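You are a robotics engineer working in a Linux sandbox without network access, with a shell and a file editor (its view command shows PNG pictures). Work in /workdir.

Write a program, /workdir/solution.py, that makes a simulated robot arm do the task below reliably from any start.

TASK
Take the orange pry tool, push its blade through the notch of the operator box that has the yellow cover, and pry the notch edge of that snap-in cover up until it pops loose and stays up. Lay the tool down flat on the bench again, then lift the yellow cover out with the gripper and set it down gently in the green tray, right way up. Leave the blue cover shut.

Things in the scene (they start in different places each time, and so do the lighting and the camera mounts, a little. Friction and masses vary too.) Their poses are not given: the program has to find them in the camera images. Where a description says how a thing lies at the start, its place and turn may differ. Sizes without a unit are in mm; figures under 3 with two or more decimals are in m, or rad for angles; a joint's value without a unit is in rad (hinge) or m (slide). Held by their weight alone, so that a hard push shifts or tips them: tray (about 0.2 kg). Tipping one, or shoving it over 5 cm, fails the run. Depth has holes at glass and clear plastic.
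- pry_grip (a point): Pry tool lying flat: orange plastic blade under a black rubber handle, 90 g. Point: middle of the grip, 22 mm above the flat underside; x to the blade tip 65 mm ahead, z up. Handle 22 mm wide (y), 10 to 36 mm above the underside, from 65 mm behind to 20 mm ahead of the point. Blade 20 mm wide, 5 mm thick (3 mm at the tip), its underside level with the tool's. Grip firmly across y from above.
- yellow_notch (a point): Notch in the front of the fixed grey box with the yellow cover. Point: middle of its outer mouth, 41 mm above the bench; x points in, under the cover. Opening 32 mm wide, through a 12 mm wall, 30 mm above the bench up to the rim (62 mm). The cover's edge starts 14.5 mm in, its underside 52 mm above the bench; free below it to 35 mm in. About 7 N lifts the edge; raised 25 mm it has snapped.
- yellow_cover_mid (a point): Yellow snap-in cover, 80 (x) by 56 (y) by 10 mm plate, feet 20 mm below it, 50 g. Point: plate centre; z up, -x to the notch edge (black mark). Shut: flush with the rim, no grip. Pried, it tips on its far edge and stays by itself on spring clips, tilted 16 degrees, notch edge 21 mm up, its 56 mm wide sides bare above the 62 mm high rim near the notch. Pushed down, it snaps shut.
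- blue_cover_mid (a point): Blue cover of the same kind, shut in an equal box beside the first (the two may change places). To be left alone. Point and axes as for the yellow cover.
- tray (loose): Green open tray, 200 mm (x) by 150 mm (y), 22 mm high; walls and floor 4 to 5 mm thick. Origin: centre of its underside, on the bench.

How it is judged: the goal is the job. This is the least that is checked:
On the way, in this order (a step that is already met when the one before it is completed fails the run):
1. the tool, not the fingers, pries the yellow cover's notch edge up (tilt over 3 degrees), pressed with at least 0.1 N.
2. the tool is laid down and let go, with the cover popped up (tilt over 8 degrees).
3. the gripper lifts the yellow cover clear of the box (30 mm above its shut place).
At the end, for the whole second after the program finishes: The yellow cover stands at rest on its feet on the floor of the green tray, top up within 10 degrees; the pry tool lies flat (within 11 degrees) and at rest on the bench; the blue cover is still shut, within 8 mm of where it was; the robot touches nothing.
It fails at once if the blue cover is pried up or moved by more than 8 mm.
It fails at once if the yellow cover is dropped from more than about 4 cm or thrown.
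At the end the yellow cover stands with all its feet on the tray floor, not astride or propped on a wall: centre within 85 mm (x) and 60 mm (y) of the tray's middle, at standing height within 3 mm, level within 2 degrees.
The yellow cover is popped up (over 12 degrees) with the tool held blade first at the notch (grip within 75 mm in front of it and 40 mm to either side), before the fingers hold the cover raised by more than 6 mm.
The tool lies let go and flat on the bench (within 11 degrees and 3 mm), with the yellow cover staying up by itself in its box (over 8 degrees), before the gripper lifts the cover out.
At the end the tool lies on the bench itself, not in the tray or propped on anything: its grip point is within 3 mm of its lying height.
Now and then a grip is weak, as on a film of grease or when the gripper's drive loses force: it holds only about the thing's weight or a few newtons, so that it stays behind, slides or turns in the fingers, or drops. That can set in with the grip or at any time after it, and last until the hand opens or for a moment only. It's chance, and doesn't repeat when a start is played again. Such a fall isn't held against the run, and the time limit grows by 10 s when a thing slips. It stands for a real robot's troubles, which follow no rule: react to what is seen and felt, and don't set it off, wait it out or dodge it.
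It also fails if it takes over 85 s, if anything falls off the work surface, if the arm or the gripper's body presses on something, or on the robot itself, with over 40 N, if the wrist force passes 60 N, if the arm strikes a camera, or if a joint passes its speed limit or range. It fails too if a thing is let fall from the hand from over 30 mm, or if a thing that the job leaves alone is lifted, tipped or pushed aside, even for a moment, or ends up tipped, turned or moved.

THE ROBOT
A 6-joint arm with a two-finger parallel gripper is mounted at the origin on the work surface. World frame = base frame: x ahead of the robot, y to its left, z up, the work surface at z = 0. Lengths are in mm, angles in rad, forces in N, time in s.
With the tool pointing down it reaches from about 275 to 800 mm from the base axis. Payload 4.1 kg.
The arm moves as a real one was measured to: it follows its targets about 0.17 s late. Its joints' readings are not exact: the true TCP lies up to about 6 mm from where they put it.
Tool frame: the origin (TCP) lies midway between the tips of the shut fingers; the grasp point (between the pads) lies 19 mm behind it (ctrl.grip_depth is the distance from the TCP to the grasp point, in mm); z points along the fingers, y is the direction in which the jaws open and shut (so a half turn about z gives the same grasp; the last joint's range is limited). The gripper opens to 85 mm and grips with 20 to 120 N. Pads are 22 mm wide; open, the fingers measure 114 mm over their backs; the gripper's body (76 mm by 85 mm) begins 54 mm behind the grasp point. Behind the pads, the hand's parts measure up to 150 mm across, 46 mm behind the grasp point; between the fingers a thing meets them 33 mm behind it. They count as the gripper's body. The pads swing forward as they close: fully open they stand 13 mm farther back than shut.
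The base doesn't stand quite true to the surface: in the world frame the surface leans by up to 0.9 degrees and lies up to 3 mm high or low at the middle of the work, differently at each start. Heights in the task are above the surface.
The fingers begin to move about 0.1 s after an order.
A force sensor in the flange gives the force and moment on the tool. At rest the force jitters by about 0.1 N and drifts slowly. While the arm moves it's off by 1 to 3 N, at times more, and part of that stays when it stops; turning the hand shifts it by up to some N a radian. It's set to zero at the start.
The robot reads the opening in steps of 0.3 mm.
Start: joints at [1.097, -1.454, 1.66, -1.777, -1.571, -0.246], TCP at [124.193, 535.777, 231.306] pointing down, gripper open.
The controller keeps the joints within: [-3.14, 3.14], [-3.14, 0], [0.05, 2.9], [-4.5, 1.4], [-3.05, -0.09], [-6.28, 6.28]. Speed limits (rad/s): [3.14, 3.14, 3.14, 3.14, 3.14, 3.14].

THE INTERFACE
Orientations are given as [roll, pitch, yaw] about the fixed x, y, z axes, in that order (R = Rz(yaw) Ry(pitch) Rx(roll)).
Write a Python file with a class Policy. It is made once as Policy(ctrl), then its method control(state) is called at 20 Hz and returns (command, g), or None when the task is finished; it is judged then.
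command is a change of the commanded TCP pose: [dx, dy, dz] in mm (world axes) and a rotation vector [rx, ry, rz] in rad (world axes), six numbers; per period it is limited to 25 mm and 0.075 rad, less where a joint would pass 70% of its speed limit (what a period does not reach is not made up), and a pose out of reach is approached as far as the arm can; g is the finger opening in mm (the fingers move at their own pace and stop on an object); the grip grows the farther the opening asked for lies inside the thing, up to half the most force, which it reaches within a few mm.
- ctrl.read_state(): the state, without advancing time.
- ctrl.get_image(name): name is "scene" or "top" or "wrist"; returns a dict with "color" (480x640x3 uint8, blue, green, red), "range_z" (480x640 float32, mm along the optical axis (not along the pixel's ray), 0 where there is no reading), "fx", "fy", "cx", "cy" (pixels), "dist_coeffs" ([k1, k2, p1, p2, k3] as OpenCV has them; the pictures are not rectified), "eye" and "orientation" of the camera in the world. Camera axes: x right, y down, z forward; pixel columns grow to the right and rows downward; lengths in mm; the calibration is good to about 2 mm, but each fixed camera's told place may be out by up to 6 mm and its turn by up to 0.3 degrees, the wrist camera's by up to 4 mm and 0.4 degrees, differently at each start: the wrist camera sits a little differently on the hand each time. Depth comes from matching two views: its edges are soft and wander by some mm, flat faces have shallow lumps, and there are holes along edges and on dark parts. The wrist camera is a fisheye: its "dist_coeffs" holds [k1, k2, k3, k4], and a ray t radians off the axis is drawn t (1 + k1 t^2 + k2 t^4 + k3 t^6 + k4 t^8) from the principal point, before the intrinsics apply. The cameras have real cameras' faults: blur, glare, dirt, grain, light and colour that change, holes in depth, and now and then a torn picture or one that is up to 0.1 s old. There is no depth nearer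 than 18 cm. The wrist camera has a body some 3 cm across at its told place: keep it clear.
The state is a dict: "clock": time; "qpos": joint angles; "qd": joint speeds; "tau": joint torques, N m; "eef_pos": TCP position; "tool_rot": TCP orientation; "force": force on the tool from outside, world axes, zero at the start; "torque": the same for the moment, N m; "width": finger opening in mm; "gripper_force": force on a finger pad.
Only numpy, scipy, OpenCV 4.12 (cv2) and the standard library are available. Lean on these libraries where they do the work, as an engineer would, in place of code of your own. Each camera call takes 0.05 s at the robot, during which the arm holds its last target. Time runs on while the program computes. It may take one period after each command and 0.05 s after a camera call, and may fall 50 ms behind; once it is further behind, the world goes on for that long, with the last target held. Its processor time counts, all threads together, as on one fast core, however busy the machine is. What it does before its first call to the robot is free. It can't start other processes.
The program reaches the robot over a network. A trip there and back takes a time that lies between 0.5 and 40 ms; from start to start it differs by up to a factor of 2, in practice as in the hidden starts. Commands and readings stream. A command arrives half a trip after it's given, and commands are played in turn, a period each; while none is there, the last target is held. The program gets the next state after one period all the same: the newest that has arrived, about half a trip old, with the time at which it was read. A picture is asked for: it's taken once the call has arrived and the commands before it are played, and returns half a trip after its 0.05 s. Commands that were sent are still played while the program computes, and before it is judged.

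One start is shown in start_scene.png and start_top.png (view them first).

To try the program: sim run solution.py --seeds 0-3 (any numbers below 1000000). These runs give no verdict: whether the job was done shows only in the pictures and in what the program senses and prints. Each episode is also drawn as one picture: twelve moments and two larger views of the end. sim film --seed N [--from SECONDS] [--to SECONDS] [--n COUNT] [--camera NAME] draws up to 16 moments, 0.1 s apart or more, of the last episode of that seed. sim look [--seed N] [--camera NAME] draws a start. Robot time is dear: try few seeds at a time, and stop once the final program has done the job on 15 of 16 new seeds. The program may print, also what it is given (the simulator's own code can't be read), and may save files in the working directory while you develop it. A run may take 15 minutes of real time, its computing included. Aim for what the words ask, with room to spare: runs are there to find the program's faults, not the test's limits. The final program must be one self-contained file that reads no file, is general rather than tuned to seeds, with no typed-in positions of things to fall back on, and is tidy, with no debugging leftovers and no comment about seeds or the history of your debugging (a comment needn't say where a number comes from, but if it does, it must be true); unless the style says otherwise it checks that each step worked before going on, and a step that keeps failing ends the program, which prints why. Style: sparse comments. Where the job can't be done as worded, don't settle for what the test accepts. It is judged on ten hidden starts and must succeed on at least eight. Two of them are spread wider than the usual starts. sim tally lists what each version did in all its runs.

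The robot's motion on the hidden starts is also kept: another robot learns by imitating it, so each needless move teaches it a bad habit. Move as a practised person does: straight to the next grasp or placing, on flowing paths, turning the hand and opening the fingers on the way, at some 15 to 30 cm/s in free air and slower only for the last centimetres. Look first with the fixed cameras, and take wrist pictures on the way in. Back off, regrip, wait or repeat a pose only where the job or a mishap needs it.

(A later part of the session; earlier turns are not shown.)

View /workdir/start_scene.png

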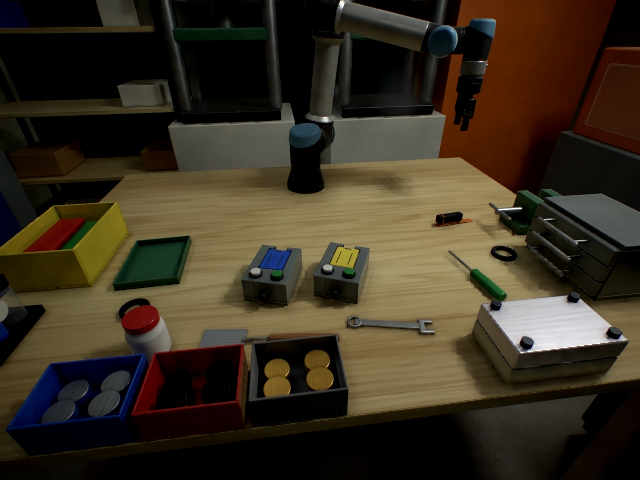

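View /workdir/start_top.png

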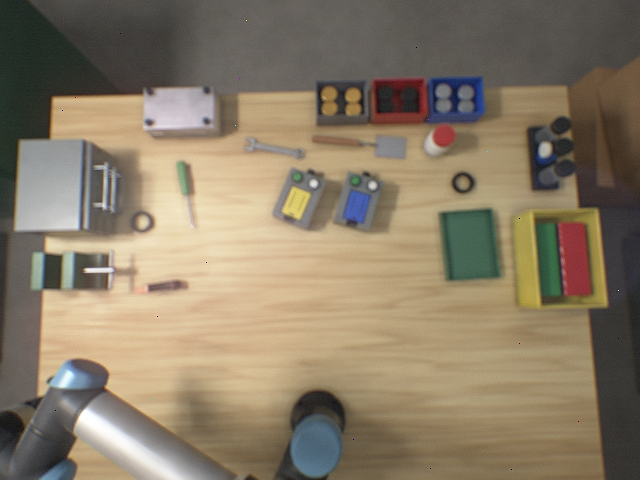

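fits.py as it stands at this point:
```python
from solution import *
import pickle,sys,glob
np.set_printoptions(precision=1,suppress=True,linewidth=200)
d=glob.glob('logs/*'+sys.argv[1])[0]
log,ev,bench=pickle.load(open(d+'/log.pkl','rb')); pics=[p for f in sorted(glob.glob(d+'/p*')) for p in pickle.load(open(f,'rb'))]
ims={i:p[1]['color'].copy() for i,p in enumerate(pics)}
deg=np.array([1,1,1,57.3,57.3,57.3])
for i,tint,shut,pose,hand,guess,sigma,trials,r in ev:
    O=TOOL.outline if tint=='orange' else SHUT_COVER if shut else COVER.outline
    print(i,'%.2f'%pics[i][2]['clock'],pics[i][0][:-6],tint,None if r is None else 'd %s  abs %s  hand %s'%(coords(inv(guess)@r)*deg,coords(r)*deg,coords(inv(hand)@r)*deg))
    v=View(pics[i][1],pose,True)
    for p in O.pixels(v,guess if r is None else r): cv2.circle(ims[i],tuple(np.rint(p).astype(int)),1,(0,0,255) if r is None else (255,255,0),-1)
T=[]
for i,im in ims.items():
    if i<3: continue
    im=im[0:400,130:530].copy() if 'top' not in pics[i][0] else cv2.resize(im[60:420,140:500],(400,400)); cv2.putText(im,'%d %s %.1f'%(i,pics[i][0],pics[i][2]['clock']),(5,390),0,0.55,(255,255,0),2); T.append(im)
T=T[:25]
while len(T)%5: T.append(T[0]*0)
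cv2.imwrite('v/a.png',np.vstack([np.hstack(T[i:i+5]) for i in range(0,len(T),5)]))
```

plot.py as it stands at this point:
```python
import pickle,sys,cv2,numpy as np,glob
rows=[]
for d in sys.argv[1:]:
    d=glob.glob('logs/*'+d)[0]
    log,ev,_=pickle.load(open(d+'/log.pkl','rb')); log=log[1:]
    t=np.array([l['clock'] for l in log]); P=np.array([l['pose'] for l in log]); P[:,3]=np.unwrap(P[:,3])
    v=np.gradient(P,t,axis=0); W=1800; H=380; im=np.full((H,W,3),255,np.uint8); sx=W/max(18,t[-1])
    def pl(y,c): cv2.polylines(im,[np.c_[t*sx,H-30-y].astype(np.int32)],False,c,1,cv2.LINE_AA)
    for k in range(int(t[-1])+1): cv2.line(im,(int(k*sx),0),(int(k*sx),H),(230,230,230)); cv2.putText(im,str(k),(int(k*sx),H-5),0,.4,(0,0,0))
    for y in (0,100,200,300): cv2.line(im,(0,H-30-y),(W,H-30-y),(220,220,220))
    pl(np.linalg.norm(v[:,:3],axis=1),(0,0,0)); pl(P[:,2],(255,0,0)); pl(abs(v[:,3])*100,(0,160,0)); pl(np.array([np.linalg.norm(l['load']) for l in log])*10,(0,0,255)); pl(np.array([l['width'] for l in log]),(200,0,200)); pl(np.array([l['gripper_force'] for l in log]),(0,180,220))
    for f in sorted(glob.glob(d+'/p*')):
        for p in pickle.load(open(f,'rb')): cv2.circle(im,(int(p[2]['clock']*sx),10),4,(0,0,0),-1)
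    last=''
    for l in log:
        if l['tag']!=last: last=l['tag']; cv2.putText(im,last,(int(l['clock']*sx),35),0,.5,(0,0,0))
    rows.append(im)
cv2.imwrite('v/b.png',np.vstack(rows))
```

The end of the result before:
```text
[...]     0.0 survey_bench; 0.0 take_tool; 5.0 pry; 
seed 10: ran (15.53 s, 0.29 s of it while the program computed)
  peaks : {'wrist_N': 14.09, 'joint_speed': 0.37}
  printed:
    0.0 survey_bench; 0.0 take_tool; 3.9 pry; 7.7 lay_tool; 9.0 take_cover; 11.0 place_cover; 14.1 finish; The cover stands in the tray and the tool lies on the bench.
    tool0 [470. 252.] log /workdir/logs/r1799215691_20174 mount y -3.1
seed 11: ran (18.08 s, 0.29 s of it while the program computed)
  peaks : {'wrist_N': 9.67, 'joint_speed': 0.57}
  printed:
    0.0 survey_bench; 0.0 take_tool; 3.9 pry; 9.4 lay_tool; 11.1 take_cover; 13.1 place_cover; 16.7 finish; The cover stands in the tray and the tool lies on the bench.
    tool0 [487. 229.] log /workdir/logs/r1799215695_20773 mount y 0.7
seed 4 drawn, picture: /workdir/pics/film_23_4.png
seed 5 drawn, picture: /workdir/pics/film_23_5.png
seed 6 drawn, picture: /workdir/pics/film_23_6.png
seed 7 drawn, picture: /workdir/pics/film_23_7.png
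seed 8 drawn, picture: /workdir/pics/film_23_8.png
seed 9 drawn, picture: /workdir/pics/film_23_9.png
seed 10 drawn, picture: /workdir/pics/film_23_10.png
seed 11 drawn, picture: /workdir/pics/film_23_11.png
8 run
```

```bash
cd /workdir; sim film --seed 9 --from 4.6 --to 8.03 --n 16 --camera wrist; python3 fits.py 16127; python3 fits.py 19453; python3 plot.py 16124 16127 19453; python3 fits.py 16124
```

View /workdir/pics/film_23_9.png

View /workdir/v/a.png

View /workdir/v/b.png

```text
picture: /workdir/pics/part_0_9.png
4 2.59 take_tool orange d [ 1.9  0.1 -0.   0.4  0.   0. ]  abs [370.9 207.8  25.9 150.5   0.    0. ]  hand [  0.7   0.9 -52.    0.8   0.   -0. ]
5 3.75 take_tool orange d [-0.2 -0.5  0.   0.4 -0.  -0. ]  abs [371.4 208.1  25.9 150.8   0.   -0. ]  hand [-0.  -0.3 12.8  0.4 -0.   0. ]
5 3.75 take_tool orange d [ 0.3  0.   1.1  0.1  0.2 -0. ]  abs [371.1 208.2  27.  150.9   0.2  -0. ]  hand [ 0.2 -0.3 13.9  0.4  0.2  0. ]
6 6.72 pry yellow d [ 3.3 -1.9 -0.1 -1.4 -0.1  0. ]  abs [648.4  39.5  61.5 -20.7  -0.1   0. ]  hand [158.7  -3.2   9.1  -1.8  -0.2   0. ]
6 6.72 pry orange d [ 0.3 -0.2 -0.1  0.   0.3 -0. ]  abs [499.5  93.6  65.2 -18.5   0.3  -0. ]  hand [ 0.3 -0.2 12.7  0.4  0.2 -0. ]
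7 9.03 lay_tool yellow d [ 0.9  0.3 -0.4  0.2 -0.  -0.1]  abs [651.8  38.5  70.6 -20.4  15.9  -0.1]  hand [131.7   1.1 -12.2   0.6  15.9  -0.1]
7 9.03 lay_tool orange d [ 0.5 -0.  -1.9 -0.4 -5.3 -0. ]  abs [528.8  84.6  93.6 -21.1  -5.4  -0. ]  hand [ 0.5 -0.  10.9 -0.  -5.3  0. ]
8 9.03 lay_tool orange d [ 0.3  0.   0.9  0.1  0.3 -0. ]  abs [522.5  87.   91.4 -21.1  -5.3  -0. ]  hand [ 0.4 -0.1 10.8 -0.  -5.2 -0. ]
9 10.35 lay_tool orange d [ 0.4 -0.   0.2  0.3  0.  -0. ]  abs [505.7  93.2  26.8 -20.8   0.   -0. ]  hand [ 0.6 -0.1 10.9  0.2 -5.5 -0. ]
10 11.71 take_cover yellow d [ 0.8  0.6  0.1  0.2 -0.3 -0. ]  abs [651.9  38.8  71.1 -20.5  15.4   0. ]  hand [21.6  0.6 -8.7  0.2 15.4  0. ]
11 12.82 place_cover yellow d [ 0.1  0.2  1.3  0.3 -1.   0. ]  abs [648.9  27.6 109.3 -19.4  14.    0.2]  hand [19.7  0.2  3.9  0.3 14.5  0.2]
12 14.33 place_cover yellow d [ 0.2  0.2  0.9 -0.1 -0.9  0.2]  abs [ 537.5 -305.4   71.1    2.3   -0.5    0.3]  hand [20.1  0.4  4.7  0.2 13.6  0.3]
13 16.00 place_cover yellow d [-1.1 -0.2 -1.4 -0.4 -0.8 -0.3]  abs [ 533.4 -313.4   34.     2.7   -0.8   -0.3]  hand [ 16.7   0.4 -61.   -0.3  -0.4  -0.2]
4 2.37 take_tool orange d [-1.   2.1  0.  -1.7 -0.  -0. ]  abs [411.8 316.9  27.1 109.7  -0.   -0. ]  hand [ -2.2   1.6 -50.9  -1.5  -0.   -0. ]
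5 3.52 take_tool orange d [ 0.   1.7  0.   0.3 -0.   0. ]  abs [410.2 316.3  27.1 109.9  -0.   -0. ]  hand [-0.   2.  12.8  0.3 -0.   0. ]
5 3.52 take_tool orange d [ 0.   0.1  0.9  0.  -0.6  0. ]  abs [410.1 316.3  28.  110.   -0.7   0. ]  hand [ 0.   2.1 13.7  0.3 -0.7  0.1]
6 5.88 pry yellow d [-2.1  2.6  0.  -2.  -0.2  0. ]  abs [642.2  31.5  62.2  -0.1  -0.2   0. ]  hand [153.   -0.7   6.8  -2.5  -0.2   0.1]
6 5.88 pry orange d [ 0.7  0.1  0.6 -0.3 -4.8 -0. ]  abs [489.9  25.9  68.9   2.4  -4.8  -0. ]  hand [ 0.6  0.1 13.4 -0.  -4.9  0. ]
7 5.88 lay_tool orange d [ 0.4  0.1  1.3 -0.  -0.4 -0. ]  abs [493.2  25.   68.3   2.   -4.6  -0. ]  hand [ 0.9  0.1 13.7 -0.  -4.6  0. ]
8 7.00 lay_tool orange d [-0.2  0.   0.5 -0.1 -0.2 -0. ]  abs [491.4  23.8  27.7   1.5  -0.2  -0. ]  hand [ 0.5 -0.  10.6 -0.1 -4.3 -0. ]
9 7.00 take_tool orange d [-0.3 -0.2  0.2  0.1 -0.  -0. ]  abs [491.1  23.6  26.9   1.6  -0.2  -0. ]  hand [ 0.3 -0.2  9.5 -0.  -4.3 -0. ]
10 9.12 take_tool orange d [ 0.4 -0.2  0.  -0.  -0.  -0. ]  abs [491.5  23.5  26.9   1.6  -0.2  -0. ]  hand [ 0.2 -0.1 12.8 -0.   0.  -0. ]
10 9.12 take_tool orange d [ 0.2  0.1  0.9  0.  -0.3  0. ]  abs [491.7  23.6  27.8   1.6  -0.5  -0. ]  hand [ 0.4 -0.  13.8 -0.  -0.3 -0. ]
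11 9.74 pry yellow d [-2.4  3.3 -0.  -1.6 -0.2  0. ]  abs [641.9  32.2  62.1   0.3  -0.2   0. ]  hand [153.3   3.4  12.8  -1.6  -0.1   0. ]
11 9.74 pry orange d [ 0.1  0.1  0.8 -0.1 -0.2  0. ]  abs [489.2  23.8  62.8   1.8  -0.2  -0. ]  hand [ 0.3  0.1 13.6 -0.1 -0.1 -0. ]
12 12.10 lay_tool yellow d [ 0.   0.1 -0.3 -0.2  0.1 -0.3]  abs [644.6  32.3  71.5   0.1  15.9  -0.3]  hand [131.2   0.  -12.1  -0.3  16.1  -0.4]
12 12.10 lay_tool orange d [ 0.1  0.   1.2  0.  -0.3 -0. ]  abs [513.7  31.5  97.1   0.3  -0.5   0. ]  hand [ 0.3  0.  14.   0.  -0.3 -0. ]
13 13.31 lay_tool orange d [ 0.3  0.   0.4 -0.1 -0.3 -0. ]  abs [490.7  31.5  27.5   0.2  -0.3  -0. ]  hand [ 0.5  0.  13.5 -0.1 -0.2 -0. ]
14 14.67 take_cover yellow d [ 0.7  0.7 -0.6 -0.2 -1.4 -0.1]  abs [645.1  33.   71.    0.1  14.4  -0.1]  hand [21.2  0.8 -9.3 -0.2 14.4 -0.1]
15 15.78 place_cover yellow d [-0.3  0.2  2.3  0.3  0.2  0.6]  abs [639.2  22.6 109.9   0.1  14.2   0.6]  hand [19.6  0.3  4.4  0.3 14.6  0.6]
16 17.59 place_cover yellow d [ 0.1  0.2  0.7 -0.1 -1.1  0.4]  abs [ 409.3 -358.8   67.1  -12.2   -0.8    0.4]  hand [19.9  0.5  5.1  0.1 13.5  1. ]
17 19.21 place_cover yellow d [-0.8 -0.6 -0.7 -0.8 -1.   0.3]  abs [ 403.6 -366.5   33.7  -13.    -1.     0.3]  hand [ 16.6   0.1 -60.6  -0.9  -0.6   0.3]
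4 2.32 take_tool orange d [-3.5  2.2  0.  -1.3 -0.  -0. ]  abs [399.7 394.3  29.7 161.5  -0.   -0. ]  hand [ -4.8   2.6 -48.4  -0.9  -0.   -0. ]
5 3.48 take_tool orange d [-0.2  0.2  0.1  0.5 -0.  -0. ]  abs [399.8 394.1  29.8 162.   -0.   -0. ]  hand [-0.1  0.3 12.9  0.5 -0.1  0. ]
5 3.48 take_tool orange d [ 0.2  0.2  2.3  0.1 -0.9 -0. ]  abs [399.5 394.   32.1 162.1  -1.   -0. ]  hand [ 0.2  0.5 15.2  0.6 -1.   0. ]
6 7.04 pry yellow d [ 1.2  3.6  0.  -0.5 -0.1  0. ]  abs [676.3 -38.2  65.1 -18.8  -0.1   0. ]  hand [158.6   4.4   4.9  -0.1  -0.2   0. ]
6 7.04 pry orange d [ 0.1  0.2  3.   0.2 -1.1 -0. ]  abs [524.8   8.5  76.3 -18.   -1.1  -0. ]  hand [ 0.1  0.2 15.8  0.7 -1.2 -0. ]
7 9.40 lay_tool yellow d [-6.3  0.2  1.4  0.1 -5.3  0.4]  abs [673.5 -37.1  77.9 -18.7  10.6   0.4]  hand [125.2   1.2  -8.4   0.6  10.7   0.4]
7 9.40 lay_tool orange d [ 0.2  0.1  3.1  0.2 -1.3 -0. ]  abs [555.1   3.2 102.2 -18.7  -1.4  -0. ]  hand [ 0.1  0.1 16.   0.6 -1.3 -0. ]
8 10.61 lay_tool orange d [ 0.5  0.1  0.6  0.1 -0.5 -0. ]  abs [533.4  10.6  30.7 -18.8  -0.5  -0. ]  hand [ 0.4  0.1 13.8  0.5 -0.5 -0. ]
9 10.61 take_tool orange d [ 0.   0.1  0.2 -0.  -0.  -0. ]  abs [533.4  10.6  30.8 -18.8  -0.5  -0. ]  hand [ 0.4  0.1 13.7  0.5 -0.5 -0. ]
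10 12.78 take_tool orange d [ 0.3  0.1  0.   0.2 -0.  -0. ]  abs [533.7  10.6  30.9 -18.6  -0.5  -0.1]  hand [ 0.1  0.1 12.9  0.2  0.  -0.1]
10 12.78 take_tool orange d [ 0.2  0.1  1.6  0.1 -0.4 -0. ]  abs [534.   10.7  32.5 -18.6  -0.9  -0.1]  hand [ 0.4  0.2 14.5  0.2 -0.4 -0.1]
11 13.33 pry yellow None
11 13.33 pry orange d [ 0.1  0.2  1.9  0.2 -0.5 -0. ]  abs [529.6  12.   67.7 -18.6  -0.8  -0. ]  hand [ 0.3  0.2 14.8  0.3 -0.5 -0.1]
12 13.33 pry yellow None
12 13.33 pry orange d [ 0.1  0.1  1.5  0.2 -0.7 -0. ]  abs [529.3  12.1  69.2 -18.6  -0.9  -0. ]  hand [ 0.2  0.1 14.4  0.3 -0.7 -0.1]
13 13.33 pry yellow None
13 13.33 pry orange d [ 0.1  0.2  1.4  0.1 -0.5 -0. ]  abs [529.6  11.9  69.9 -18.7  -0.7   0. ]  hand [ 0.2  0.2 14.3  0.3 -0.5 -0.1]
14 13.33 pry yellow None
14 13.33 pry orange d [ 0.1  0.2  1.6  0.1 -0.6 -0. ]  abs [529.9  11.8  70.5 -18.7  -0.7   0. ]  hand [ 0.3  0.2 14.4  0.3 -0.6 -0.1]
15 13.33 pry yellow None
15 13.33 pry orange d [ 0.1  0.2  1.5  0.1 -0.7 -0. ]  abs [530.   11.8  70.6 -18.7  -0.8   0. ]  hand [ 0.3  0.2 14.4  0.3 -0.7 -0.1]
16 13.33 pry yellow None
16 13.33 pry orange d [ 0.1  0.2  1.4  0.1 -0.7 -0. ]  abs [530.1  11.7  70.5 -18.7  -0.8   0. ]  hand [ 0.2  0.2 14.2  0.3 -0.7 -0.1]
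17 13.33 pry yellow None
17 13.33 pry orange d [ 0.1  0.2  1.5  0.1 -0.7 -0. ]  abs [530.2  11.7  70.7 -18.7  -0.8   0. ]  hand [ 0.2  0.2 14.3  0.3 -0.7 -0.1]
18 13.33 pry yellow None
18 13.33 pry orange d [ 0.1  0.2  1.4  0.1 -0.5 -0. ]  abs [530.2  11.7  70.6 -18.7  -0.6   0. ]  hand [ 0.2  0.2 14.3  0.3 -0.5 -0.1]
19 13.33 pry yellow None
19 13.33 pry orange d [ 0.1  0.2  1.4  0.1 -0.6 -0. ]  abs [530.2  11.7  70.6 -18.7  -0.7   0. ]  hand [ 0.2  0.2 14.3  0.3 -0.6 -0.1]
20 13.33 pry yellow None
20 13.33 pry orange d [ 0.1  0.2  1.5  0.1 -0.6 -0. ]  abs [530.2  11.7  70.8 -18.7  -0.7   0. ]  hand [ 0.3  0.2 14.4  0.3 -0.6 -0.1]
21 13.33 pry yellow None
21 13.33 pry orange d [ 0.2  0.2  1.5  0.1 -0.5 -0. ]  abs [530.3  11.7  70.7 -18.8  -0.6   0. ]  hand [ 0.3  0.2 14.4  0.2 -0.5 -0.1]
22 13.33 pry yellow None
22 13.33 pry orange d [ 0.1  0.1  1.4  0.1 -0.6 -0. ]  abs [530.2  11.7  70.6 -18.7  -0.7   0. ]  hand [ 0.3  0.1 14.2  0.3 -0.6 -0.1]
```

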